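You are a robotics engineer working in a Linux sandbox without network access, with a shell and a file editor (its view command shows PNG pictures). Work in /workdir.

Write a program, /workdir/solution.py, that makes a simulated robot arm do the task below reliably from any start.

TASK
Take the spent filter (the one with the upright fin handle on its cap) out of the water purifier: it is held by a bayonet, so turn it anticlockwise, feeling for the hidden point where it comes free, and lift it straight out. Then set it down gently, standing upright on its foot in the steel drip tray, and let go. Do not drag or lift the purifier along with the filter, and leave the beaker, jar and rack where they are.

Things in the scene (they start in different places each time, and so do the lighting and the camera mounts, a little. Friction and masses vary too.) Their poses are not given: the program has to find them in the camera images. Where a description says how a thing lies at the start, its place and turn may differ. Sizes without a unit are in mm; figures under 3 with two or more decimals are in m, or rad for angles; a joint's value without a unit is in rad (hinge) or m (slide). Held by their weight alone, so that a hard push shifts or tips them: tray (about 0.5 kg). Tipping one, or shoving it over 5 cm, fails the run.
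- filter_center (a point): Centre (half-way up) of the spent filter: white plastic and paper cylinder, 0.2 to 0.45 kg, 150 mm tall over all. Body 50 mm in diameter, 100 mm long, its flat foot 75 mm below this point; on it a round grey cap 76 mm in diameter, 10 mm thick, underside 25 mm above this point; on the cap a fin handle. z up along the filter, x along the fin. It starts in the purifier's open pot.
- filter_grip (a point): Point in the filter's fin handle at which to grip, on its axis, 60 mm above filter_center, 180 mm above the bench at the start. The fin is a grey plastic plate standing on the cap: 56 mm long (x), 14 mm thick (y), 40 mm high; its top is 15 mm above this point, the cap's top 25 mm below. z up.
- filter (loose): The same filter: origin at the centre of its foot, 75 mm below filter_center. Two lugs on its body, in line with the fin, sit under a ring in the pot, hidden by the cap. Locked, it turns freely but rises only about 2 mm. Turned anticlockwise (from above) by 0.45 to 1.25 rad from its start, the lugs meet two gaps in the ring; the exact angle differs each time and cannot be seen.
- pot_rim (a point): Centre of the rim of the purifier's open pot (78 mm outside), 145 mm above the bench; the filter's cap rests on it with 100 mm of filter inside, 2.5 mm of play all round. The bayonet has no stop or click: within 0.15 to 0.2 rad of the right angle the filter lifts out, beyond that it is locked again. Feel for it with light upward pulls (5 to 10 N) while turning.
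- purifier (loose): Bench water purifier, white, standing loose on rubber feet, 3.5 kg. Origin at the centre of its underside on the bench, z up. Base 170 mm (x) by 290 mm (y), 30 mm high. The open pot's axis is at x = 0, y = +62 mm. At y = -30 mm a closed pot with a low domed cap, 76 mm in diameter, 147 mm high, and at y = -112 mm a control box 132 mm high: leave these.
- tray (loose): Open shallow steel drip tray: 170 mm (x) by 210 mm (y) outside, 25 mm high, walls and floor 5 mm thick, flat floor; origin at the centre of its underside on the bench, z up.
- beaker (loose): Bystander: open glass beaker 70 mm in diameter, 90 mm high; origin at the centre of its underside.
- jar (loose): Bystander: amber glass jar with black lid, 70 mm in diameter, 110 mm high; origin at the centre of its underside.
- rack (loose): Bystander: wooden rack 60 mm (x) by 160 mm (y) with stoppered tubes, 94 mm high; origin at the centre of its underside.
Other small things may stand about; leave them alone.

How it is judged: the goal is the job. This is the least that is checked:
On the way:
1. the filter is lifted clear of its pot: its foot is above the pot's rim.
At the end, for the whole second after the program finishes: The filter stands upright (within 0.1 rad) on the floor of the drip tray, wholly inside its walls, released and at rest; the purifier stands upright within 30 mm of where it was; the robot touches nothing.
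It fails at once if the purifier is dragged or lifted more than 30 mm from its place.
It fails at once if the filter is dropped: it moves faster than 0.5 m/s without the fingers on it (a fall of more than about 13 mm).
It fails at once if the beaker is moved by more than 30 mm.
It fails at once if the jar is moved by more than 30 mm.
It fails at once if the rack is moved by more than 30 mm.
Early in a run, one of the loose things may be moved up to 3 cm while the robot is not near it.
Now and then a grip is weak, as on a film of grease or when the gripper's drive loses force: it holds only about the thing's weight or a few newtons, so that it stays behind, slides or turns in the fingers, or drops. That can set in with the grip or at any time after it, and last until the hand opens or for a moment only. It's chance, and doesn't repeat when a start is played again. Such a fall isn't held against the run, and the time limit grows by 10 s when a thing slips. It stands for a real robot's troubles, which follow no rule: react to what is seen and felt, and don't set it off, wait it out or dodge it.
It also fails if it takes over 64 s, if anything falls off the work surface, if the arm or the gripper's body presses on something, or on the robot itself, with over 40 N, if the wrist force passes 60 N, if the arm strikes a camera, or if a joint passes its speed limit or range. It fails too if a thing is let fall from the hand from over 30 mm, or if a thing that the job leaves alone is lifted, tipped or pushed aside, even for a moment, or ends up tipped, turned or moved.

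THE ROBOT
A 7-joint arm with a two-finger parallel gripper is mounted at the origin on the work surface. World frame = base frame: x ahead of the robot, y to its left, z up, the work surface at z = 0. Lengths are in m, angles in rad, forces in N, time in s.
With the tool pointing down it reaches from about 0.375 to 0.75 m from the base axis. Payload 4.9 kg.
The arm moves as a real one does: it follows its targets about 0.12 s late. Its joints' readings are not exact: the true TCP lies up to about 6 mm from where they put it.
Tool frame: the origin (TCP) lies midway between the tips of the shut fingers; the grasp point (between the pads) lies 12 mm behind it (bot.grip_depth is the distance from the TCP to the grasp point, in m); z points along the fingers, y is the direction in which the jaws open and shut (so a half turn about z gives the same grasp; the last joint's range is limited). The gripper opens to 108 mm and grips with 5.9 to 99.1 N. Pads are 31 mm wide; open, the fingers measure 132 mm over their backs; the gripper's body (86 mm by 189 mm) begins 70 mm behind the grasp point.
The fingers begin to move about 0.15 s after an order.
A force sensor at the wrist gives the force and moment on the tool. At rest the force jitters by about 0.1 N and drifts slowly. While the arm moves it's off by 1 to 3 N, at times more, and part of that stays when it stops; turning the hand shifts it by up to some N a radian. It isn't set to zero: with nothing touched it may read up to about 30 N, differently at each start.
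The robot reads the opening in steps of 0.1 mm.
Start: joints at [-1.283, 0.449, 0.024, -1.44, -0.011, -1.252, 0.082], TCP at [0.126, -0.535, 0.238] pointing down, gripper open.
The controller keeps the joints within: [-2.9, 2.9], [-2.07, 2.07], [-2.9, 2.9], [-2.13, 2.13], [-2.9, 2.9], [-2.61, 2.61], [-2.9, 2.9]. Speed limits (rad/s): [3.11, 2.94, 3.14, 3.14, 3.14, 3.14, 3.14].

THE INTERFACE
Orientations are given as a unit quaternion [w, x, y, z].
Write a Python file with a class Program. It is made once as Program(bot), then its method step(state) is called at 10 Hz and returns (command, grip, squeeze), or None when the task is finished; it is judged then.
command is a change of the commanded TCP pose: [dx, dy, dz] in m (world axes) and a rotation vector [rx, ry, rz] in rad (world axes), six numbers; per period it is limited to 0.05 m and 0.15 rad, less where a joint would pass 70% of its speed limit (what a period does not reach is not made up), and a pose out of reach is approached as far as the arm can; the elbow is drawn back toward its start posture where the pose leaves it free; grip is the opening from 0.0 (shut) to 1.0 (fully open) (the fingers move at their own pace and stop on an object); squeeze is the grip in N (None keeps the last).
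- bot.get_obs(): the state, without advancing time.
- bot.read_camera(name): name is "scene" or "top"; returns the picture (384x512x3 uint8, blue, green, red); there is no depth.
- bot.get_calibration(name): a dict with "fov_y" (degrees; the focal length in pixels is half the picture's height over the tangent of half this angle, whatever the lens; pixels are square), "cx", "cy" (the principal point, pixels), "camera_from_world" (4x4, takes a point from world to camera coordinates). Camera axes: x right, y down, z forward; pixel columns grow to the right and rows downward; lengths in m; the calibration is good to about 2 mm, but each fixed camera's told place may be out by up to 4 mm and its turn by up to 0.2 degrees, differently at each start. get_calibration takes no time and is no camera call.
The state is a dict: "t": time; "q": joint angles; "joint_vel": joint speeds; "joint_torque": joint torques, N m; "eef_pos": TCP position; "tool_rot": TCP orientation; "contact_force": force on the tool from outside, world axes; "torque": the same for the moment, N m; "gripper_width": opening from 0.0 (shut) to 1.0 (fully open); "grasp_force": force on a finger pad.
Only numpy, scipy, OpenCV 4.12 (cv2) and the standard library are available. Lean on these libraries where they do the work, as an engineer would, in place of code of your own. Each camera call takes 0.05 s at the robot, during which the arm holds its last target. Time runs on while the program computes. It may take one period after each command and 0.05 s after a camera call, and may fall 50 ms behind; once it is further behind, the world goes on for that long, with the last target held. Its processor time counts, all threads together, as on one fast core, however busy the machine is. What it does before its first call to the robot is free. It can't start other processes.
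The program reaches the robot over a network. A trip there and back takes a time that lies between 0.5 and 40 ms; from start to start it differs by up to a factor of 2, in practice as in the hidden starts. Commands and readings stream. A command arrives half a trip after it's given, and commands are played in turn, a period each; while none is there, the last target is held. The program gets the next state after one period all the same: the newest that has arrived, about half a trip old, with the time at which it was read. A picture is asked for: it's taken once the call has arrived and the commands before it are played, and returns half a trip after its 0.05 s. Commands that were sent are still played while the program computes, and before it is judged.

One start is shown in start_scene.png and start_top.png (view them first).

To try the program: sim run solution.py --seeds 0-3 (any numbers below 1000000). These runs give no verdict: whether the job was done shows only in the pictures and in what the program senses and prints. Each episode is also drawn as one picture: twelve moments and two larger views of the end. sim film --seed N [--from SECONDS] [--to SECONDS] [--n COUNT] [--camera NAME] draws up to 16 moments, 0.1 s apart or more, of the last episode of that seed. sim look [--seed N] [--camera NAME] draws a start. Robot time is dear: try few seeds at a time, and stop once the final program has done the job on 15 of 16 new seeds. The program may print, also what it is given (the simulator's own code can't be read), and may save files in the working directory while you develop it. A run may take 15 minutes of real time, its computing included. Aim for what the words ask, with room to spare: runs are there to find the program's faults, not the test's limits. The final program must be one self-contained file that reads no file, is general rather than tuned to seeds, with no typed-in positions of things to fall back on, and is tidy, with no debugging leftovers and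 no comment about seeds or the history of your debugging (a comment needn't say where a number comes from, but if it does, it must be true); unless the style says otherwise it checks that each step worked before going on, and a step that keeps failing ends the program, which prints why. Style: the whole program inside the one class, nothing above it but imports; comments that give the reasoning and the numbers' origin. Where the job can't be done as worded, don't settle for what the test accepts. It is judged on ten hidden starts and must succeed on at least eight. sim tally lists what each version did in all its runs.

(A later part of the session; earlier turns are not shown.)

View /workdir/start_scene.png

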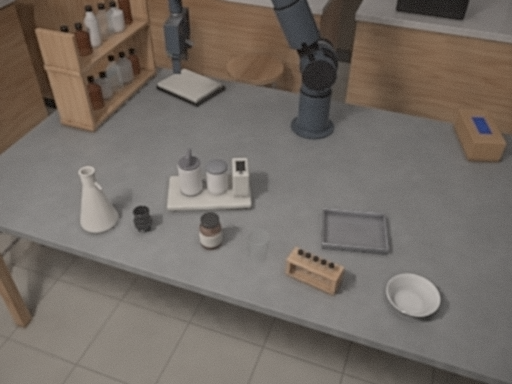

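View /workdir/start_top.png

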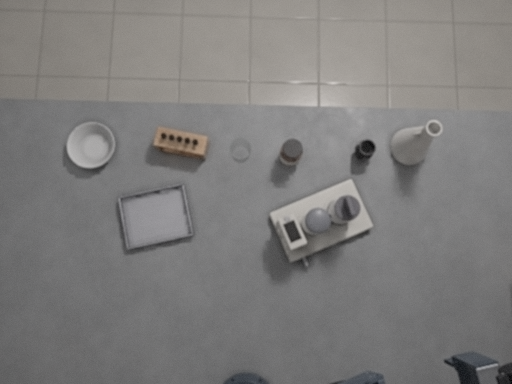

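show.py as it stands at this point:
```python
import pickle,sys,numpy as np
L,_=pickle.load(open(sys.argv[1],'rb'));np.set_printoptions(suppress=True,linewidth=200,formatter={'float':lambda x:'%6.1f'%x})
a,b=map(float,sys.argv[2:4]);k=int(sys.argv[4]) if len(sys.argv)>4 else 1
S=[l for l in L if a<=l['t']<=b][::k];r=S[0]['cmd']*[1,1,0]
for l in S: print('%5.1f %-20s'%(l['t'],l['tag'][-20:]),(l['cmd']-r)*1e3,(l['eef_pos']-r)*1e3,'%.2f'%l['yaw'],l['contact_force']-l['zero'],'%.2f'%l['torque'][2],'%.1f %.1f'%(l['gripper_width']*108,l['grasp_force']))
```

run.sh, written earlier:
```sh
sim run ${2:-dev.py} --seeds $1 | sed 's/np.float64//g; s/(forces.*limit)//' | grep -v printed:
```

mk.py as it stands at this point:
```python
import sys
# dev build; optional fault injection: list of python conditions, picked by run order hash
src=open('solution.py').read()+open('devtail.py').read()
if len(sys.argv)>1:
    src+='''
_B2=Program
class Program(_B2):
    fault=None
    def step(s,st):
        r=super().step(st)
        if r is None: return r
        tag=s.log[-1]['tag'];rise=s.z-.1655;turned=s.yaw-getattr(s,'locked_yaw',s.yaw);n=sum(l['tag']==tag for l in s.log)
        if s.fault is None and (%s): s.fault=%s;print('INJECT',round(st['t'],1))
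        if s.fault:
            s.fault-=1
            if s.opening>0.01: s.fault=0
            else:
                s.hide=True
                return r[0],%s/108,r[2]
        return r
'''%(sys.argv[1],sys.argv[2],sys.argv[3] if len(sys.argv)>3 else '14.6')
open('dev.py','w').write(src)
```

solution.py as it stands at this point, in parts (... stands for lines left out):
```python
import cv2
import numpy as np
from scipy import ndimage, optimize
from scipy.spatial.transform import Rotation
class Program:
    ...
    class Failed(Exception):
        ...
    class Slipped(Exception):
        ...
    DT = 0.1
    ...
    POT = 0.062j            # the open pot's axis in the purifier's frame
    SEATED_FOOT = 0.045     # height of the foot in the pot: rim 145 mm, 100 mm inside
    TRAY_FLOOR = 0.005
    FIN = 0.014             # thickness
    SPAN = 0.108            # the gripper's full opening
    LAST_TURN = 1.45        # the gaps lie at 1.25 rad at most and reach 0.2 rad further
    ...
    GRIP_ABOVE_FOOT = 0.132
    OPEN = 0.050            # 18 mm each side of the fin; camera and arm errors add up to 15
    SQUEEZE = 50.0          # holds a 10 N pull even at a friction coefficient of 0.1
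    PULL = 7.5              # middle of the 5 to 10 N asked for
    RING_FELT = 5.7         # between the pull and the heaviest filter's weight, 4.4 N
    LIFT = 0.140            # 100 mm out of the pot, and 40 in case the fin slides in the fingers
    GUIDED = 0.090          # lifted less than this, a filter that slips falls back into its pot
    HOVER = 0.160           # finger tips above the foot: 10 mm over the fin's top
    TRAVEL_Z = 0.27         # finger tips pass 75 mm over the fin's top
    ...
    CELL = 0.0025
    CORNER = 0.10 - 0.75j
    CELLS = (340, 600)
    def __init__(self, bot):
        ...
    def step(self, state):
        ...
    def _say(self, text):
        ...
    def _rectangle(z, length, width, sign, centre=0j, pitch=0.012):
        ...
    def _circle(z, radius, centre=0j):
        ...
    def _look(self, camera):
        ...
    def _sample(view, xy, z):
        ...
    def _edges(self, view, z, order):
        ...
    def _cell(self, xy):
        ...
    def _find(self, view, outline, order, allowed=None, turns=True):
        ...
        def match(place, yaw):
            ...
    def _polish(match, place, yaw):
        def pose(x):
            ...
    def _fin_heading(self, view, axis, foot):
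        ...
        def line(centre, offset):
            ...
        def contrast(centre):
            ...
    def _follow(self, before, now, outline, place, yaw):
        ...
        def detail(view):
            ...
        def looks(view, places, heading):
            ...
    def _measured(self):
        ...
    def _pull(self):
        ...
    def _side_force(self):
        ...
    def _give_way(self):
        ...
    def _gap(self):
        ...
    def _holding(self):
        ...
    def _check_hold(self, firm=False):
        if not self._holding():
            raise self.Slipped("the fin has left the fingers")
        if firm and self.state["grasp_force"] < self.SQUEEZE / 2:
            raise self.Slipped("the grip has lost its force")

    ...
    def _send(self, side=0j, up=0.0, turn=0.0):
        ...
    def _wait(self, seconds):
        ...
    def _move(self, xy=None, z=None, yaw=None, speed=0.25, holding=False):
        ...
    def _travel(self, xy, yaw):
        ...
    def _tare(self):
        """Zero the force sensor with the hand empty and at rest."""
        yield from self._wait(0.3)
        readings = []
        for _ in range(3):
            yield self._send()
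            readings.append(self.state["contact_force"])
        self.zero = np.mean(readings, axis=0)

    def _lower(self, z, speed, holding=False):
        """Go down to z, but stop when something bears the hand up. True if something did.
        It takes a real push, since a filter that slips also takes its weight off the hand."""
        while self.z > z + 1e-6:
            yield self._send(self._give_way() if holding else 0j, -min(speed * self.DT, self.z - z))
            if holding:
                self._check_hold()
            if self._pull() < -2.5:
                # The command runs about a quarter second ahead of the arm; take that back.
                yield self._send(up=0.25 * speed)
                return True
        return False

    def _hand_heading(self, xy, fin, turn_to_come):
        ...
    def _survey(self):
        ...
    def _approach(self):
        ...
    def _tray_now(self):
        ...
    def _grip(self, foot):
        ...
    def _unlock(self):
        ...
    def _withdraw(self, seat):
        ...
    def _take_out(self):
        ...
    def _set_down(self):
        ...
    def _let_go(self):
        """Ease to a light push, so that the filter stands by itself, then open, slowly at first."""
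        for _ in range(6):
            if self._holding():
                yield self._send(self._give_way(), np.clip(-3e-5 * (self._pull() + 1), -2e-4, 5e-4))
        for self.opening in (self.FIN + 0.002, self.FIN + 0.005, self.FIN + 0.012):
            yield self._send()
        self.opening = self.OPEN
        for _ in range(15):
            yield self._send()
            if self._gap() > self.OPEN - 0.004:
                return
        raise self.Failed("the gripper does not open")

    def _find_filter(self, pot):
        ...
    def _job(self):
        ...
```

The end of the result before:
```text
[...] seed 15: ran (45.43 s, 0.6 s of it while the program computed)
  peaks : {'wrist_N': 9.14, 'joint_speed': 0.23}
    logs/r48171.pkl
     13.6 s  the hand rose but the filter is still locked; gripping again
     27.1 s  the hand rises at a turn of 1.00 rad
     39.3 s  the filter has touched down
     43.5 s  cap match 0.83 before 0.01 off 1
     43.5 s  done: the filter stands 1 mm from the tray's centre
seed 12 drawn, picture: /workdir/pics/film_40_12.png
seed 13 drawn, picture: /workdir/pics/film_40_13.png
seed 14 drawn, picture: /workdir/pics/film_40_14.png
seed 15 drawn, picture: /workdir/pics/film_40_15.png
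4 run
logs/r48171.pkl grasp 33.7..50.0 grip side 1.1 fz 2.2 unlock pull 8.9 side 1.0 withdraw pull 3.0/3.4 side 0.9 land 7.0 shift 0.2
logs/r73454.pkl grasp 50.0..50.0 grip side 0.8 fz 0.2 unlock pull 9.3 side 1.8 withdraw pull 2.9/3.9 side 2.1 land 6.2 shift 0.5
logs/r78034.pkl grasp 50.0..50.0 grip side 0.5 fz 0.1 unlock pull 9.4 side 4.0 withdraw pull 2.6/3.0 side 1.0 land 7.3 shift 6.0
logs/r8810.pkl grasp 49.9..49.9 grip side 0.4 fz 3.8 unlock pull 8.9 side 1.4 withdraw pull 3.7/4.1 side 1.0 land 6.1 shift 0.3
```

```bash
cd /workdir; python3 show.py logs/r48171.pkl 9 20 2;  python3 show.py logs/r48171.pkl 38.8 41
```

View /workdir/pics/film_40_15.png

```text
  9.1 _grip/_tare          [   0.0    0.0  165.5] [  -0.1   -0.3  165.9] 0.24 [   0.1    0.2    0.1] 0.02 50.0 0.0
  9.3 _take_out/_grip      [   0.0    0.0  165.5] [   0.0   -0.2  165.9] 0.24 [   0.1   -0.1    0.0] 0.00 50.0 0.0
  9.5 _take_out/_grip      [   0.0    0.0  165.5] [   0.1   -0.2  165.9] 0.24 [  -0.1   -0.1    0.0] 0.02 45.7 0.0
  9.7 _take_out/_grip      [   0.0    0.0  165.5] [   0.2   -0.1  166.0] 0.24 [  -0.2   -0.1   -0.1] 0.01 39.6 0.0
  9.9 _take_out/_grip      [   0.0    0.0  165.5] [   0.1   -0.2  166.0] 0.24 [  -0.1   -0.1   -0.0] 0.01 33.7 0.0
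 10.1 _take_out/_grip      [   0.0    0.0  165.5] [   0.0   -0.2  166.0] 0.24 [  -0.1    0.0    0.2] 0.02 27.7 0.0
 10.3 _take_out/_grip      [   0.0    0.0  165.5] [   0.1   -0.2  166.0] 0.24 [  -0.1    0.1    0.1] 0.00 21.6 0.0
 10.5 _take_out/_grip      [   0.0   -0.1  165.5] [   0.1   -0.2  166.0] 0.24 [   0.4   -1.0   -0.1] 0.01 15.7 0.3
 10.7 _take_out/_grip      [   0.0   -0.1  165.5] [   0.1   -0.4  166.0] 0.24 [   0.1   -0.5    0.3] 0.02 13.9 50.0
 10.9 _take_out/_grip      [   0.0   -0.1  165.5] [   0.1   -0.4  166.0] 0.24 [  -0.3   -0.9    1.1] -0.01 14.0 33.7
 11.1 _take_out/_unlock    [  -0.0   -0.2  165.7] [   0.1   -0.4  166.0] 0.24 [  -0.0   -0.9    1.1] 0.00 14.0 33.7
 11.3 _take_out/_unlock    [  -0.0   -0.3  166.0] [   0.1   -0.4  166.1] 0.24 [   0.1   -0.8    0.2] 0.02 14.0 33.7
 11.5 _take_out/_unlock    [   0.0   -0.3  166.3] [  -0.1   -0.2  166.2] 0.24 [   0.0   -0.2   -2.3] 0.02 14.0 33.7
 11.7 _take_out/_unlock    [   0.0   -0.3  166.6] [  -0.2   -0.4  166.4] 0.24 [  -0.0   -0.2   -2.8] -0.00 14.0 33.7
 11.9 _take_out/_unlock    [   0.0   -0.3  166.9] [  -0.0   -0.5  166.9] 0.24 [   0.1   -0.3   -2.8] 0.01 14.0 33.7
 12.1 _take_out/_unlock    [   0.0   -0.3  167.2] [   0.0   -0.5  167.2] 0.24 [  -0.1   -0.1   -3.0] 0.00 14.0 33.7
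 12.3 _take_out/_unlock    [   0.0   -0.3  167.5] [   0.0   -0.5  167.5] 0.24 [  -0.1   -0.1   -2.9] -0.00 14.0 33.7
 12.5 _take_out/_unlock    [   0.0   -0.3  167.8] [   0.0   -0.5  167.8] 0.24 [   0.1   -0.1   -3.0] 0.01 14.0 33.7
 12.7 _take_out/_unlock    [   0.0   -0.3  168.1] [   0.0   -0.5  168.1] 0.24 [  -0.1   -0.1   -3.2] 0.01 14.0 33.7
 12.9 _take_out/_unlock    [   0.0   -0.3  168.4] [   0.0   -0.5  168.4] 0.24 [  -0.1   -0.2   -3.4] 0.00 14.0 33.7
 13.1 _take_out/_unlock    [   0.0   -0.3  168.7] [   0.0   -0.5  168.6] 0.24 [   0.0   -0.2   -3.1] 0.01 14.0 33.7
 13.3 _take_out/_unlock    [   0.0   -0.3  169.0] [  -0.0   -0.5  168.9] 0.24 [   0.0   -0.2   -3.2] -0.00 14.0 33.7
 13.5 _take_out/_unlock    [   0.0   -0.3  169.3] [  -0.0   -0.5  169.1] 0.24 [   0.1    0.0   -3.4] 0.01 14.0 33.7
 13.7 _take_out/_lower     [   0.0   -0.3  167.7] [   0.0   -0.5  169.5] 0.24 [  -0.0   -0.1   -3.4] 0.01 14.0 33.7
 13.9 _take_out/_lower     [   0.0   -0.3  166.1] [   0.6   -0.3  169.4] 0.24 [  -0.1   -0.1   -3.0] 0.02 14.0 33.7
 14.1 _take_out/_lower     [   0.0   -0.3  167.3] [   0.4   -0.3  167.4] 0.24 [  -0.6    0.5    2.9] -0.01 14.0 33.7
 14.3 _take_out/_let_go    [   0.1   -0.2  167.3] [   0.4   -0.4  167.0] 0.24 [   1.1    0.6    0.9] 0.05 14.0 33.7
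 14.5 _take_out/_let_go    [   0.1   -0.2  167.1] [  -0.4   -0.7  167.1] 0.24 [  -0.0    0.0   -2.9] 0.02 14.0 33.7
 14.7 _take_out/_let_go    [   0.1   -0.2  166.9] [  -0.2   -0.6  167.3] 0.24 [   0.0    0.1   -2.9] 0.02 14.0 33.7
 14.9 _take_out/_let_go    [   0.1   -0.2  166.9] [  -0.2   -0.6  167.4] 0.24 [  -0.0   -0.0   -3.0] 0.00 14.0 33.7
 15.1 _take_out/_let_go    [   0.1   -0.2  166.9] [   0.2   -0.5  167.7] 0.24 [   0.3   -0.1   -0.2] 0.00 17.4 0.0
 15.3 _take_out/_let_go    [   0.1   -0.2  166.9] [   0.2   -0.4  167.7] 0.24 [   0.1   -0.0   -0.2] -0.00 27.6 0.0
 15.5 _grip/_move          [   0.1   -0.2  166.9] [   0.2   -0.5  167.5] 0.24 [  -0.0   -0.2   -0.0] 0.00 48.4 0.0
 15.7 _grip/_move          [   0.1   -0.2  166.9] [   0.1   -0.5  167.4] 0.24 [   0.1   -0.1   -0.2] 0.01 50.0 0.0
 15.9 _tare/_wait          [   0.1   -0.2  166.9] [   0.1   -0.5  167.3] 0.24 [   0.1   -0.1   -0.2] 0.01 50.0 0.0
 16.1 _grip/_tare          [   0.1   -0.2  166.9] [   0.1   -0.5  167.4] 0.24 [   0.0    0.1   -0.2] 0.01 50.0 0.0
 16.3 _grip/_tare          [   0.1   -0.2  166.9] [   0.1   -0.4  167.4] 0.24 [  -0.1   -0.0   -0.2] 0.01 50.0 0.0
 16.5 _tare/_wait          [   0.1   -0.2  165.5] [   0.2   -0.4  167.3] 0.24 [  -0.2   -0.0    0.1] 0.01 50.0 0.0
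 16.7 _tare/_wait          [   0.1   -0.2  165.5] [   0.5   -0.2  166.2] 0.24 [  -0.2   -0.1    0.3] 0.01 50.0 0.0
 16.9 _grip/_tare          [   0.1   -0.2  165.5] [   0.3   -0.4  166.0] 0.24 [   0.1   -0.3   -0.0] -0.00 50.0 0.0
 17.1 _take_out/_grip      [   0.1   -0.2  165.5] [   0.1   -0.4  166.0] 0.24 [  -0.0    0.1    0.1] 0.00 50.0 0.0
 17.3 _take_out/_grip      [   0.1   -0.2  165.5] [   0.1   -0.5  166.0] 0.24 [  -0.0    0.2   -0.1] 0.01 48.5 0.0
 17.5 _take_out/_grip      [   0.1   -0.2  165.5] [   0.1   -0.5  166.0] 0.24 [  -0.2    0.0   -0.1] 0.00 42.7 0.0
 17.7 _take_out/_grip      [   0.1   -0.2  165.5] [   0.1   -0.4  166.0] 0.24 [  -0.0    0.0   -0.0] 0.00 36.7 0.0
 17.9 _take_out/_grip      [   0.1   -0.2  165.5] [   0.1   -0.5  165.9] 0.24 [  -0.2    0.1    0.0] 0.02 30.6 0.0
 18.1 _take_out/_grip      [   0.1   -0.2  165.5] [   0.1   -0.5  165.9] 0.24 [  -0.1    0.1    0.1] 0.01 24.7 0.0
 18.3 _take_out/_grip      [   0.1   -0.2  165.5] [  -0.0   -0.5  165.9] 0.24 [  -0.1    0.1    0.1] 0.01 18.7 0.0
 18.5 _take_out/_grip      [   0.1   -0.2  165.5] [   0.0   -0.5  165.9] 0.24 [  -0.1    0.2    0.3] -0.00 14.1 6.0
 18.7 _take_out/_grip      [   0.1   -0.2  165.5] [   0.0   -0.6  165.9] 0.24 [  -0.3    0.3    2.2] -0.00 13.9 50.0
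 18.9 _take_out/_grip      [   0.1   -0.2  165.5] [   0.0   -0.6  165.9] 0.24 [  -0.4    0.0    1.6] -0.00 13.9 50.0
 19.1 _take_out/_unlock    [   0.0   -0.3  165.8] [   0.0   -0.5  165.9] 0.24 [  -0.7   -0.4    1.0] -0.01 13.9 50.0
 19.3 _take_out/_unlock    [   0.0   -0.3  166.1] [   0.1   -0.4  166.0] 0.24 [  -0.2   -0.2   -1.7] 0.02 13.9 50.0
 19.5 _take_out/_unlock    [   0.0   -0.3  166.4] [  -0.1   -0.3  166.1] 0.24 [  -0.1    0.3   -2.9] 0.02 13.9 50.0
 19.7 _take_out/_unlock    [   0.0   -0.3  166.7] [  -0.1   -0.4  166.3] 0.24 [  -0.3    0.4   -2.6] 0.00 13.9 50.0
 19.9 _take_out/_unlock    [   0.0   -0.3  167.0] [  -0.1   -0.5  166.7] 0.24 [  -0.4    0.4   -3.1] 0.01 13.9 50.0
 38.8 _set_down/_lower     [   0.0    0.0  126.1] [   0.0   -0.2  127.4] 1.24 [  -0.2   -0.1   -2.5] 0.07 13.9 50.0
 38.9 _set_down/_lower     [   0.0    0.0  125.7] [   0.0   -0.2  127.1] 1.24 [  -0.1   -0.0   -2.7] 0.06 13.9 50.0
 39.0 _set_down/_lower     [   0.0    0.0  125.3] [   0.0   -0.2  126.6] 1.24 [  -0.0    0.1   -2.7] 0.05 13.9 50.0
 39.1 _set_down/_lower     [   0.0    0.0  124.9] [   0.0   -0.2  126.3] 1.24 [  -0.2    0.3   -2.5] 0.05 13.9 50.0
 39.2 _set_down/_lower     [   0.0    0.0  125.9] [   0.1   -0.3  126.2] 1.24 [  -0.4    0.6    2.6] 0.06 13.9 50.0
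 39.3 _set_down/_let_go    [  -0.0    0.1  126.0] [   0.2   -0.3  126.1] 1.24 [  -0.5    1.0    5.8] 0.05 13.9 50.0
 39.4 _set_down/_let_go    [  -0.1    0.1  126.2] [   0.2   -0.4  126.1] 1.24 [  -0.6    0.8    6.8] 0.05 13.9 50.0
 39.5 _set_down/_let_go    [  -0.1    0.1  126.4] [   0.2   -0.4  126.1] 1.24 [  -0.3    0.7    7.0] 0.05 13.9 50.0
 39.6 _set_down/_let_go    [  -0.1    0.1  126.5] [   0.2   -0.3  126.1] 1.24 [  -0.2    0.5    4.2] 0.04 13.9 50.0
 39.7 _set_down/_let_go    [  -0.1    0.1  126.5] [   0.1   -0.2  126.2] 1.24 [  -0.2    0.1   -0.3] 0.07 13.9 50.0
 39.8 _set_down/_let_go    [  -0.1    0.1  126.3] [   0.0   -0.1  126.2] 1.24 [  -0.0    0.2   -2.6] 0.04 13.9 50.0
 39.9 _set_down/_let_go    [  -0.1    0.1  126.3] [  -0.2    0.1  126.3] 1.24 [  -0.4    0.2   -2.7] 0.07 13.9 50.0
 40.0 _set_down/_let_go    [  -0.1    0.1  126.3] [  -0.1   -0.0  126.5] 1.24 [  -0.0    0.1   -2.8] 0.07 13.9 50.0
 40.1 _set_down/_let_go    [  -0.1    0.1  126.3] [  -0.1   -0.1  126.7] 1.24 [  -0.2   -0.0    0.0] 0.06 15.1 0.2
 40.2 _set_down/_let_go    [  -0.1    0.1  126.3] [  -0.0   -0.2  126.9] 1.24 [  -0.2    0.2    0.2] 0.05 17.4 0.0
 40.3 _set_down/_let_go    [  -0.1    0.1  126.3] [   0.1   -0.1  127.0] 1.24 [   0.1   -0.0   -0.0] 0.05 20.9 0.0
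 40.4 _set_down/_let_go    [  -0.1    0.1  126.3] [   0.1   -0.1  127.0] 1.24 [   0.0   -0.0    0.0] 0.05 27.6 0.0
 40.5 _set_down/_let_go    [  -0.1    0.1  126.3] [   0.1   -0.2  126.9] 1.24 [  -0.0   -0.0    0.0] 0.05 39.3 0.0
 40.6 _travel/_move        [  -0.1    0.1  131.8] [   0.1   -0.1  126.9] 1.24 [  -0.2   -0.0   -0.1] 0.05 48.4 0.0
 40.7 _travel/_move        [  -0.1    0.1  147.4] [  -0.4    0.1  127.1] 1.24 [  -0.1    0.3   -0.7] 0.06 49.8 0.0
 40.8 _travel/_move        [  -0.1    0.1  170.7] [  -1.3    0.5  131.4] 1.24 [  -0.5    0.5   -0.6] 0.05 50.0 0.0
 40.9 _travel/_move        [  -0.1    0.1  198.2] [  -1.0    0.4  144.8] 1.24 [   0.9    0.9   -1.0] 0.06 50.0 0.0
```

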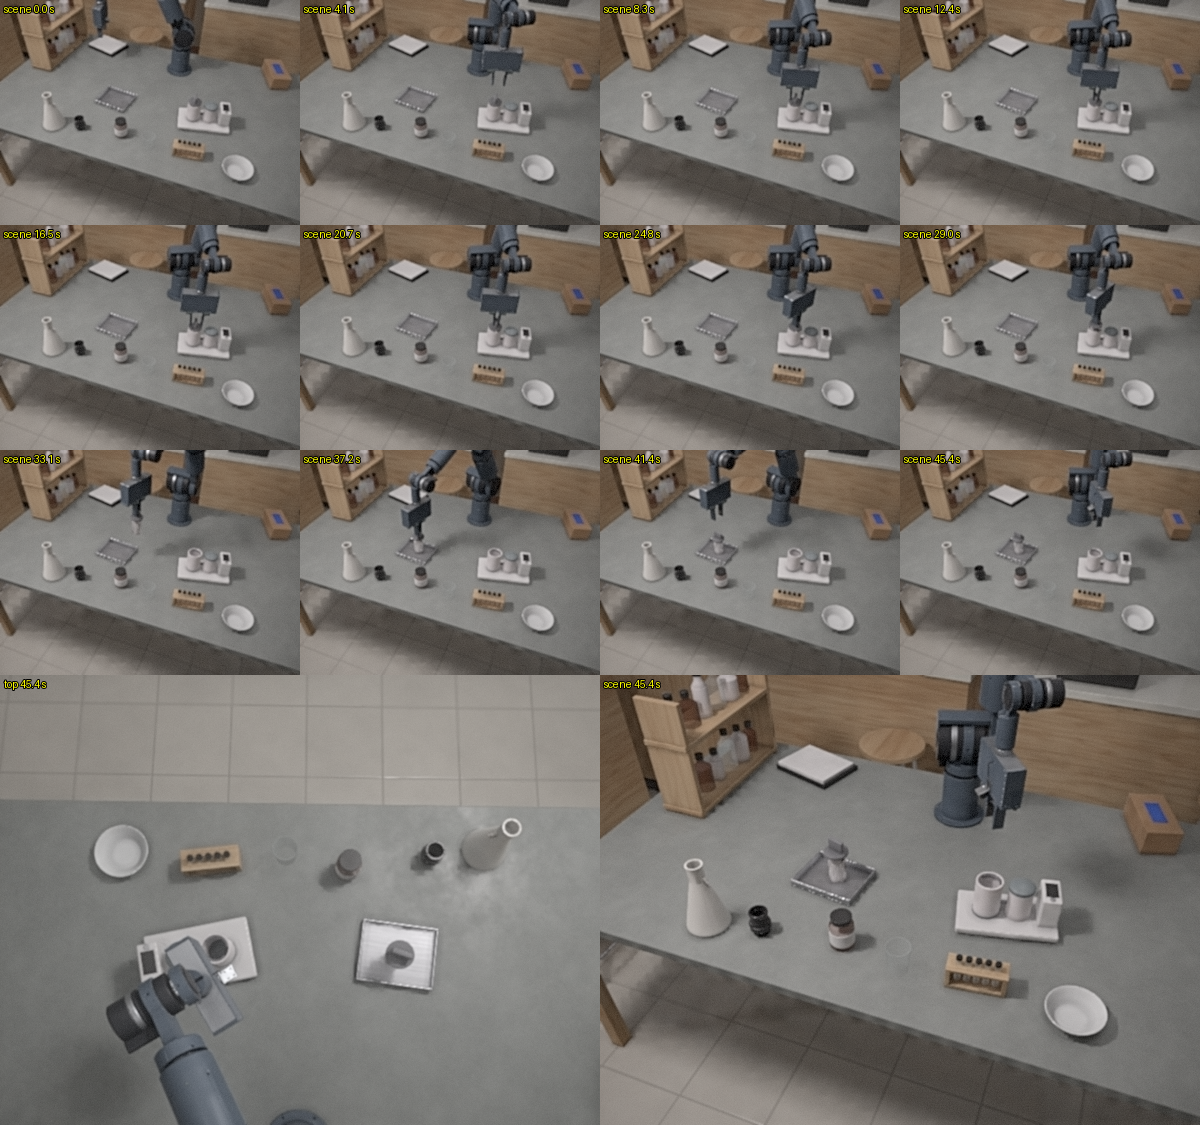

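```bash
cd /workdir; python3 - <<'E'
s=open('part2.py').read()
s=s.replace('self.state["grasp_force"] < self.SQUEEZE / 2','self.state["grasp_force"] < 0.8 * self.SQUEEZE')
s=s.replace('''        """Zero the force sensor with the hand empty and at rest."""''','''        """With the hand empty and at rest: zero the force sensor, and note how far above its
        commanded height the arm settles."""''')
s=s.replace('''        self.zero = np.mean(readings, axis=0)
''','''        self.zero = np.mean(readings, axis=0)
        self.rides = np.clip(self._measured()[1] - self.z, -0.001, 0.001)
''')
s=s.replace('''                # The command runs about a quarter second ahead of the arm; take that back.
                yield self._send(up=0.25 * speed)
''','''                # The command runs ahead of the arm; bring it back to where the arm is.
                yield self._send(up=self._measured()[1] - self.rides - self.z)
''')
s=s.replace('''        """Ease to a light push, so that the filter stands by itself, then open, slowly at first."""
        for _ in range(6):
            if self._holding():
                yield self._send(self._give_way(), np.clip(-3e-5 * (self._pull() + 1), -2e-4, 5e-4))
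''','''        """Leave none of the filter's weight on the hand, then open, slowly at first."""
        for _ in range(5 if self._holding() else 0):
            yield self._send(self._give_way(), -0.0001 * (self._pull() > 0))
''')
open('part2.py','w').write(s)
s=open('mk.py').read()
s=s.replace("        r=super().step(st)\n","        if getattr(s,'hide',0) and st['gripper_width']*108>10: st=dict(st,grasp_force=50.)\n        r=super().step(st)\n")
s=s.replace("            else:\n                s.hide=True\n","            else:\n                s.hide=HIDE\n").replace("_B2=Program","_B2=Program;HIDE=%s").replace("%(sys.argv[1],sys.argv[2],sys.argv[3] if len(sys.argv)>3 else '14.6')","%(sys.argv[3],sys.argv[1],sys.argv[2],'14.6')")
open('mk.py','w').write(s)
E
cat part1.py part2.py > solution.py
python3 mk.py "'_unlock' in tag and turned>.3" 45 True; sh run.sh 16
python3 mk.py "'_withdraw' in tag and rise>.06" 3 True; sh run.sh 17
python3 mk.py "'_withdraw' in tag and rise>.135" 3 True; sh run.sh 18
python3 mk.py "tag=='_job/_move' and n>9" 3 True; sh run.sh 19-20
python3 mk.py "tag=='_set_down/_move' and s.z<.17" 3 True; sh run.sh 21
```

```text
seed 16: ran (58.08 s, 0.88 s of it while the program computed)
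  peaks : {'wrist_N': 23.3, 'joint_speed': 0.26}
    logs/r27984.pkl
    INJECT 12.9
     14.4 s  the hand rises at a turn of 0.40 rad
     18.1 s  the fin has left the fingers; gripping again
     29.4 s  the hand rises at a turn of 0.76 rad
     30.3 s  the filter is caught in the pot; gripping again
     39.4 s  the hand rises at a turn of 1.06 rad
     52.0 s  the filter has touched down
     56.1 s  cap match 0.57 before 0.04 off 5
     56.1 s  done: the filter stands 5 mm from the tray's centre
seed 16 drawn, picture: /workdir/pics/film_41_16.png
1 run
seed 17: ran (57.13 s, 1.02 s of it while the program computed)
  peaks : {'wrist_N': 9.75, 'joint_speed': 0.25}
    logs/r84311.pkl
     19.6 s  the hand rises at a turn of 1.12 rad
    INJECT 22.9
     23.5 s  the fin has left the fingers; looking for the filter
     26.5 s  pot match 0.90
     38.3 s  the hand rises at a turn of 1.12 rad
     51.1 s  the filter has touched down
     55.1 s  cap match 0.69 before 0.09 off 0
     55.1 s  done: the filter stands 2 mm from the tray's centre
seed 17 drawn, picture: /workdir/pics/film_42_17.png
1 run
seed 18: ran (26.27 s, 0.53 s of it while the program computed)
  peaks : {'wrist_N': 7.73, 'joint_speed': 0.2}
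    logs/r14467.pkl
     16.7 s  the hand rises at a turn of 0.84 rad
    INJECT 21.1
     21.7 s  the fin has left the fingers; looking for the filter
     24.7 s  cap match 0.64 before 0.71 off 56
     24.7 s  stopped: the filter is not to be seen standing; it has probably fallen over
seed 18 drawn, picture: /workdir/pics/film_43_18.png
1 run
seed 19: ran (65.68 s, 0.98 s of it while the program computed)
  peaks : {'wrist_N': 8.71, 'joint_speed': 0.5}
    logs/r67697.pkl
      9.8 s  the grip has lost its force; gripping again
     14.7 s  the grip has lost its force; gripping again
     26.6 s  the hand rises at a turn of 0.86 rad
    INJECT 32.4
     33.0 s  the fin has left the fingers; looking for the filter
     36.0 s  cap match 0.36 before 0.01 off 63
     45.2 s  the fingers closed to 0 mm, not on the fin; looking for the filter
     48.8 s  cap match 0.37 before 0.00 off 2
     58.0 s  the fingers closed to 0 mm, not on the fin; looking for the filter
     61.6 s  cap match 0.39 before 0.00 off 2
     64.4 s  stopped: the filter did not reach the tray in three tries
seed 20: ran (25.77 s, 0.48 s of it while the program computed)
  peaks : {'wrist_N': 8.35, 'joint_speed': 0.33}
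    logs/r14902.pkl
     15.4 s  the hand rises at a turn of 0.60 rad
    INJECT 20.8
     21.4 s  the fin has left the fingers; looking for the filter
     24.2 s  cap match 0.27 before 0.19 off 90
     24.2 s  stopped: the filter is not to be seen standing; it has probably fallen over
seed 19 drawn, picture: /workdir/pics/film_45_19.png
seed 20 drawn, picture: /workdir/pics/film_45_20.png
2 run
seed 21: ran (30.2 s, 0.66 s of it while the program computed)
  peaks : {'wrist_N': 6.71, 'joint_speed': 0.21}
    logs/r15691.pkl
     16.8 s  the hand rises at a turn of 0.56 rad
    INJECT 24.0
     24.6 s  the fin has left the fingers; looking for the filter
     28.2 s  cap match 0.66 before 0.23 off 9
     28.2 s  done: the filter stands 9 mm from the tray's centre
seed 21 drawn, picture: /workdir/pics/film_46_21.png
1 run
```

```bash
cd /workdir; python3 show.py logs/r27984.pkl 26 31; python3 show.py logs/r67697.pkl 8.5 15.5 2; python3 - <<'E'
import cv2,numpy as np
cv2.imwrite('a.png',np.vstack([cv2.imread(f'pics/{f}.png')[675:] for f in('film_43_18','film_45_19','film_45_20','film_46_21')]))
E
```

View /workdir/a.png

```text
 26.0 _take_out/_unlock    [   0.0    0.0  166.9] [  -0.1    0.1  166.8] -1.00 [   0.6   -0.6   -3.7] 0.00 13.9 50.0
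 26.1 _take_out/_unlock    [   0.0    0.0  167.1] [  -0.1    0.1  167.1] -1.00 [   0.4   -0.2   -3.8] 0.01 13.9 50.0
 26.2 _take_out/_unlock    [   0.0   -0.0  167.2] [  -0.0    0.1  167.3] -1.00 [   0.4   -0.3   -3.9] 0.01 13.9 50.0
 26.3 _take_out/_unlock    [   0.0   -0.0  167.4] [  -0.0    0.1  167.5] -1.00 [   0.5   -0.2   -3.8] 0.02 13.9 50.0
 26.4 _take_out/_unlock    [   0.0   -0.0  167.5] [   0.0    0.1  167.7] -1.00 [   0.2   -0.2   -3.8] 0.01 13.9 50.0
 26.5 _take_out/_unlock    [   0.0   -0.0  167.7] [   0.0    0.0  167.8] -1.00 [   0.2   -0.1   -4.0] 0.01 13.9 50.0
 26.6 _take_out/_unlock    [   0.0   -0.0  167.8] [   0.1    0.0  168.0] -1.00 [   0.1   -0.1   -4.6] 0.02 13.9 50.0
 26.7 _take_out/_unlock    [   0.0   -0.0  167.6] [   0.0    0.0  168.0] -0.98 [   0.3    0.0   -6.0] 0.01 13.9 50.0
 26.8 _take_out/_unlock    [   0.0    0.0  167.6] [   0.0   -0.0  168.0] -0.96 [   0.8    0.6   -6.9] -0.02 13.9 50.0
 26.9 _take_out/_unlock    [   0.1    0.0  167.5] [   0.1   -0.1  168.1] -0.94 [   0.6    0.3   -8.7] -0.02 13.9 50.0
 27.0 _take_out/_unlock    [   0.1    0.0  167.4] [   0.1   -0.1  168.1] -0.92 [   0.4   -0.0   -8.3] -0.02 13.9 50.0
 27.1 _take_out/_unlock    [   0.1    0.0  167.4] [   0.1   -0.1  168.1] -0.90 [   0.6    0.4   -7.7] -0.02 13.9 50.0
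 27.2 _take_out/_unlock    [   0.1    0.0  167.4] [   0.0   -0.2  168.0] -0.88 [   0.3   -0.1   -7.7] -0.01 13.9 50.0
 27.3 _take_out/_unlock    [   0.1    0.0  167.4] [   0.1   -0.2  168.0] -0.86 [   0.2    0.5   -7.6] -0.00 13.9 50.0
 27.4 _take_out/_unlock    [   0.1    0.1  167.5] [   0.1   -0.1  168.0] -0.84 [   0.5    0.3   -7.1] -0.01 13.9 50.0
 27.5 _take_out/_unlock    [   0.2    0.1  167.5] [   0.2   -0.1  168.0] -0.82 [   1.1    0.7   -7.1] -0.00 13.9 50.0
 27.6 _take_out/_unlock    [   0.2    0.1  167.5] [   0.2   -0.1  168.0] -0.80 [   1.3    0.6   -6.8] -0.01 13.9 50.0
 27.7 _take_out/_unlock    [   0.3    0.2  167.5] [   0.2   -0.1  168.0] -0.78 [   0.9    0.9   -7.0] 0.00 13.9 50.0
 27.8 _take_out/_unlock    [   0.4    0.2  167.5] [   0.3   -0.1  168.0] -0.76 [   1.2    0.7   -7.3] -0.02 13.9 50.0
 27.9 _take_out/_unlock    [   0.4    0.3  167.6] [   0.4   -0.0  168.0] -0.74 [   0.8    0.4   -7.0] 0.01 13.9 50.0
 28.0 _take_out/_unlock    [   0.4    0.3  167.6] [   0.4   -0.0  168.1] -0.72 [   0.5    0.6   -7.2] 0.00 13.9 50.0
 28.1 _take_out/_unlock    [   0.4    0.3  167.7] [   0.4   -0.1  168.1] -0.72 [   0.1    0.8   -4.8] 0.04 13.9 50.0
 28.2 _take_out/_unlock    [   0.4    0.3  167.9] [   0.6   -0.4  168.6] -0.72 [  -0.1   -0.3   -2.7] 0.03 14.0 50.0
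 28.3 _take_out/_unlock    [   0.4    0.3  168.0] [   0.6   -0.4  168.6] -0.72 [  -0.1    0.5   -2.1] 0.02 14.0 50.0
 28.4 _take_out/_unlock    [   0.5    0.3  168.2] [   0.5   -0.4  168.7] -0.72 [   0.9    0.1   -1.9] 0.05 14.0 50.0
 28.5 _take_out/_unlock    [   0.5    0.3  168.3] [   0.3   -0.3  168.9] -0.72 [   0.6    0.1   -2.4] 0.03 14.0 50.0
 28.6 _take_out/_unlock    [   0.5    0.3  168.5] [   0.2   -0.2  169.1] -0.72 [   0.3   -0.1   -3.6] 0.05 13.9 50.0
 28.7 _take_out/_unlock    [   0.5    0.3  168.6] [   0.2   -0.1  169.1] -0.72 [   0.2   -0.1   -3.7] 0.03 13.9 50.0
 28.8 _take_out/_unlock    [   0.5    0.3  168.8] [   0.3    0.0  169.1] -0.72 [   0.1    0.2   -3.8] 0.04 13.9 50.0
 28.9 _take_out/_unlock    [   0.5    0.3  168.9] [   0.4    0.1  169.2] -0.72 [   0.2    0.0   -3.8] 0.04 13.9 50.0
 29.0 _take_out/_unlock    [   0.5    0.3  169.2] [   0.4    0.0  169.3] -0.70 [   0.1   -0.1   -3.7] 0.03 13.9 50.0
 29.1 _take_out/_unlock    [   0.5    0.3  169.5] [   0.5    0.1  169.4] -0.68 [   0.1   -0.2   -3.2] 0.03 13.9 50.0
 29.2 _take_out/_unlock    [   0.5    0.3  169.8] [   0.4    0.3  169.4] -0.66 [   0.3   -0.0   -3.0] 0.03 13.9 50.0
 29.3 _take_out/_unlock    [   0.5    0.3  170.1] [   0.6    0.6  169.3] -0.64 [   0.2    0.4   -4.0] 0.05 13.9 50.0
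 29.4 _take_out/_withdraw  [   0.5    0.3  170.4] [   0.9    0.4  169.8] -0.64 [  -0.5   -0.4   -3.5] 0.04 13.9 50.0
 29.9 _take_out/_withdraw  [   0.5    0.3  171.0] [   0.5    0.1  170.6] -0.64 [   0.1   -0.1   -3.6] 0.04 13.9 50.0
 30.0 _take_out/_withdraw  [   0.5    0.3  171.9] [   0.3    0.0  170.6] -0.64 [   1.0    0.1   -3.8] 0.05 13.9 50.0
 30.1 _take_out/_withdraw  [   0.7    0.3  173.1] [   0.3    0.1  170.9] -0.64 [   2.4   -0.3   -9.2] 0.04 13.9 50.0
 30.2 _take_out/_withdraw  [   0.7    0.3  169.5] [   0.3    0.1  171.3] -0.64 [   3.7   -2.1  -19.7] 0.02 13.9 50.0
 30.3 _take_out/_lower     [   0.7    0.3  168.7] [   0.0    0.6  171.6] -0.64 [   2.5   -0.9  -23.3] -0.02 13.9 50.0
 30.4 _take_out/_lower     [   0.7    0.3  167.9] [   0.1    0.5  171.2] -0.64 [  -0.1    1.2  -10.7] 0.01 13.9 50.0
 30.5 _take_out/_lower     [   0.7    0.3  167.1] [   0.7   -0.2  170.8] -0.64 [  -0.5    0.2   -5.6] 0.05 13.9 50.0
 30.6 _take_out/_lower     [   0.7    0.3  166.3] [   1.3   -0.7  170.2] -0.64 [   0.4   -0.1   -3.1] 0.04 13.9 50.0
 30.7 _take_out/_lower     [   0.7    0.3  165.5] [   1.1   -0.5  169.0] -0.64 [   1.5   -0.3    1.2] 0.06 13.9 50.0
 30.8 _take_out/_lower     [   0.7    0.3  168.3] [   1.2   -0.5  168.8] -0.64 [  -0.3    1.3   11.4] 0.01 13.9 50.0
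 30.9 _take_out/_let_go    [   0.7    0.4  168.3] [   1.2   -0.5  168.8] -0.64 [   0.5    1.2   13.7] 0.01 13.9 50.0
 31.0 _take_out/_let_go    [   0.7    0.3  168.3] [   1.1   -0.4  169.0] -0.64 [   0.5   -0.5    1.5] 0.06 13.9 50.0
  8.5 _take_out/_grip      [   0.0    0.0  165.5] [   0.0   -0.2  165.9] -2.57 [  -0.1    0.2   -0.4] -0.10 33.7 0.0
  8.7 _take_out/_grip      [   0.0    0.0  165.5] [   0.1   -0.2  166.0] -2.57 [  -0.2    0.2   -0.2] -0.10 27.7 0.0
  8.9 _take_out/_grip      [   0.0    0.0  165.5] [   0.1   -0.2  166.0] -2.57 [  -0.2    0.3   -0.3] -0.09 21.6 0.0
  9.1 _take_out/_grip      [  -0.2    0.2  165.5] [   0.0   -0.0  165.9] -2.57 [  -1.0    1.1    0.3] -0.12 15.7 0.6
  9.3 _take_out/_grip      [  -0.2    0.2  165.5] [  -0.2    0.0  166.0] -2.57 [  -0.1    0.5   -0.6] -0.13 14.1 6.0
  9.5 _take_out/_grip      [  -0.3    0.2  165.5] [  -0.2    0.0  166.0] -2.57 [  -0.5    0.6    0.5] -0.12 14.0 40.3
  9.7 _take_out/_grip      [  -0.3    0.3  165.5] [  -0.2    0.1  166.0] -2.57 [  -0.2    0.7    0.6] -0.11 14.0 37.6
  9.9 _take_out/_lower     [  -0.3    0.3  163.9] [  -0.2    0.0  166.0] -2.57 [  -0.2    0.7    2.3] -0.11 14.0 37.6
 10.1 _take_out/_let_go    [  -0.3    0.3  165.7] [  -0.2    0.0  165.4] -2.57 [  -0.3    1.1    3.4] -0.12 14.0 37.6
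 10.3 _take_out/_let_go    [  -0.3    0.3  165.6] [  -0.3    0.1  165.5] -2.57 [   0.4   -0.4   -0.8] -0.11 14.0 37.6
 10.5 _take_out/_let_go    [  -0.3    0.3  165.4] [  -0.4    0.3  165.5] -2.57 [   0.2    0.1   -2.4] -0.10 14.0 37.6
 10.7 _take_out/_let_go    [  -0.3    0.3  165.4] [  -0.4    0.2  165.5] -2.57 [  -0.2    0.4   -2.7] -0.10 14.0 37.6
 10.9 _take_out/_let_go    [  -0.3    0.3  165.4] [  -0.2    0.0  166.0] -2.57 [  -0.1    0.3   -0.3] -0.09 17.4 0.0
 11.1 _take_out/_let_go    [  -0.3    0.3  165.4] [  -0.1    0.1  166.1] -2.57 [   0.0    0.2   -0.3] -0.09 27.6 0.0
 11.3 _grip/_move          [  -0.3    0.3  165.4] [  -0.1    0.0  166.1] -2.57 [  -0.0    0.2   -0.3] -0.09 48.4 0.0
 11.5 _grip/_move          [  -0.3    0.3  165.4] [  -0.1    0.0  166.1] -2.57 [  -0.1    0.4   -0.2] -0.10 50.0 0.0
 11.7 _tare/_wait          [  -0.3    0.3  165.4] [  -0.1    0.0  166.0] -2.57 [  -0.2    0.4   -0.2] -0.09 50.0 0.0
 11.9 _grip/_tare          [  -0.3    0.3  165.4] [  -0.3    0.1  165.9] -2.57 [   0.1    0.2   -0.1] -0.10 50.0 0.0
 12.1 _grip/_tare          [  -0.3    0.3  165.4] [  -0.3    0.1  165.8] -2.57 [   0.2    0.3   -0.2] -0.10 50.0 0.0
 12.3 _tare/_wait          [  -0.3    0.3  165.4] [  -0.3    0.1  165.8] -2.57 [   0.0    0.1    0.1] -0.10 50.0 0.0
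 12.5 _grip/_tare          [  -0.3    0.3  165.4] [  -0.3    0.1  165.9] -2.57 [   0.0    0.2   -0.1] -0.11 50.0 0.0
 12.7 _grip/_tare          [  -0.3    0.3  165.4] [  -0.3    0.1  165.9] -2.57 [  -0.0    0.0   -0.1] -0.10 50.0 0.0
 12.9 _take_out/_grip      [  -0.3    0.3  165.4] [  -0.2    0.1  165.9] -2.57 [   0.0   -0.0    0.0] -0.10 50.0 0.0
 13.1 _take_out/_grip      [  -0.3    0.3  165.4] [  -0.2    0.1  165.9] -2.57 [  -0.1    0.0   -0.0] -0.10 45.7 0.0
 13.3 _take_out/_grip      [  -0.3    0.3  165.4] [  -0.2    0.1  165.9] -2.57 [  -0.1    0.1   -0.1] -0.09 39.6 0.0
 13.5 _take_out/_grip      [  -0.3    0.3  165.4] [  -0.2    0.2  165.8] -2.57 [  -0.1    0.0   -0.1] -0.10 33.7 0.0
 13.7 _take_out/_grip      [  -0.3    0.3  165.4] [  -0.2    0.1  165.8] -2.57 [  -0.0   -0.1    0.0] -0.10 27.7 0.0
 13.9 _take_out/_grip      [  -0.3    0.3  165.4] [  -0.2    0.1  165.8] -2.57 [  -0.0    0.2   -0.0] -0.10 21.6 0.0
 14.1 _take_out/_grip      [  -0.3    0.3  165.4] [  -0.2    0.1  165.9] -2.57 [   0.0    0.0    0.0] -0.09 15.7 0.0
 14.3 _take_out/_grip      [  -0.3    0.4  165.4] [  -0.3    0.2  165.9] -2.57 [  -0.6    0.5    0.8] -0.10 13.9 50.0
 14.5 _take_out/_grip      [  -0.3    0.4  165.4] [  -0.3    0.2  165.9] -2.57 [  -0.1    0.4    0.9] -0.10 14.0 16.9
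 14.7 _take_out/_lower     [  -0.3    0.4  164.6] [  -0.3    0.2  165.9] -2.57 [   0.0    0.1    0.9] -0.11 14.0 16.9
 14.9 _take_out/_lower     [  -0.3    0.4  163.0] [  -0.2    0.2  165.6] -2.57 [  -0.2    0.3    1.9] -0.11 14.0 16.9
 15.1 _take_out/_lower     [  -0.3    0.4  161.5] [  -0.1    0.3  164.5] -2.57 [  -0.1    0.7    1.6] -0.11 14.0 16.9
 15.3 _take_out/_let_go    [  -0.4    0.4  161.5] [  -0.1    0.3  162.4] -2.57 [  -0.1    0.1    1.8] -0.12 14.0 16.9
```

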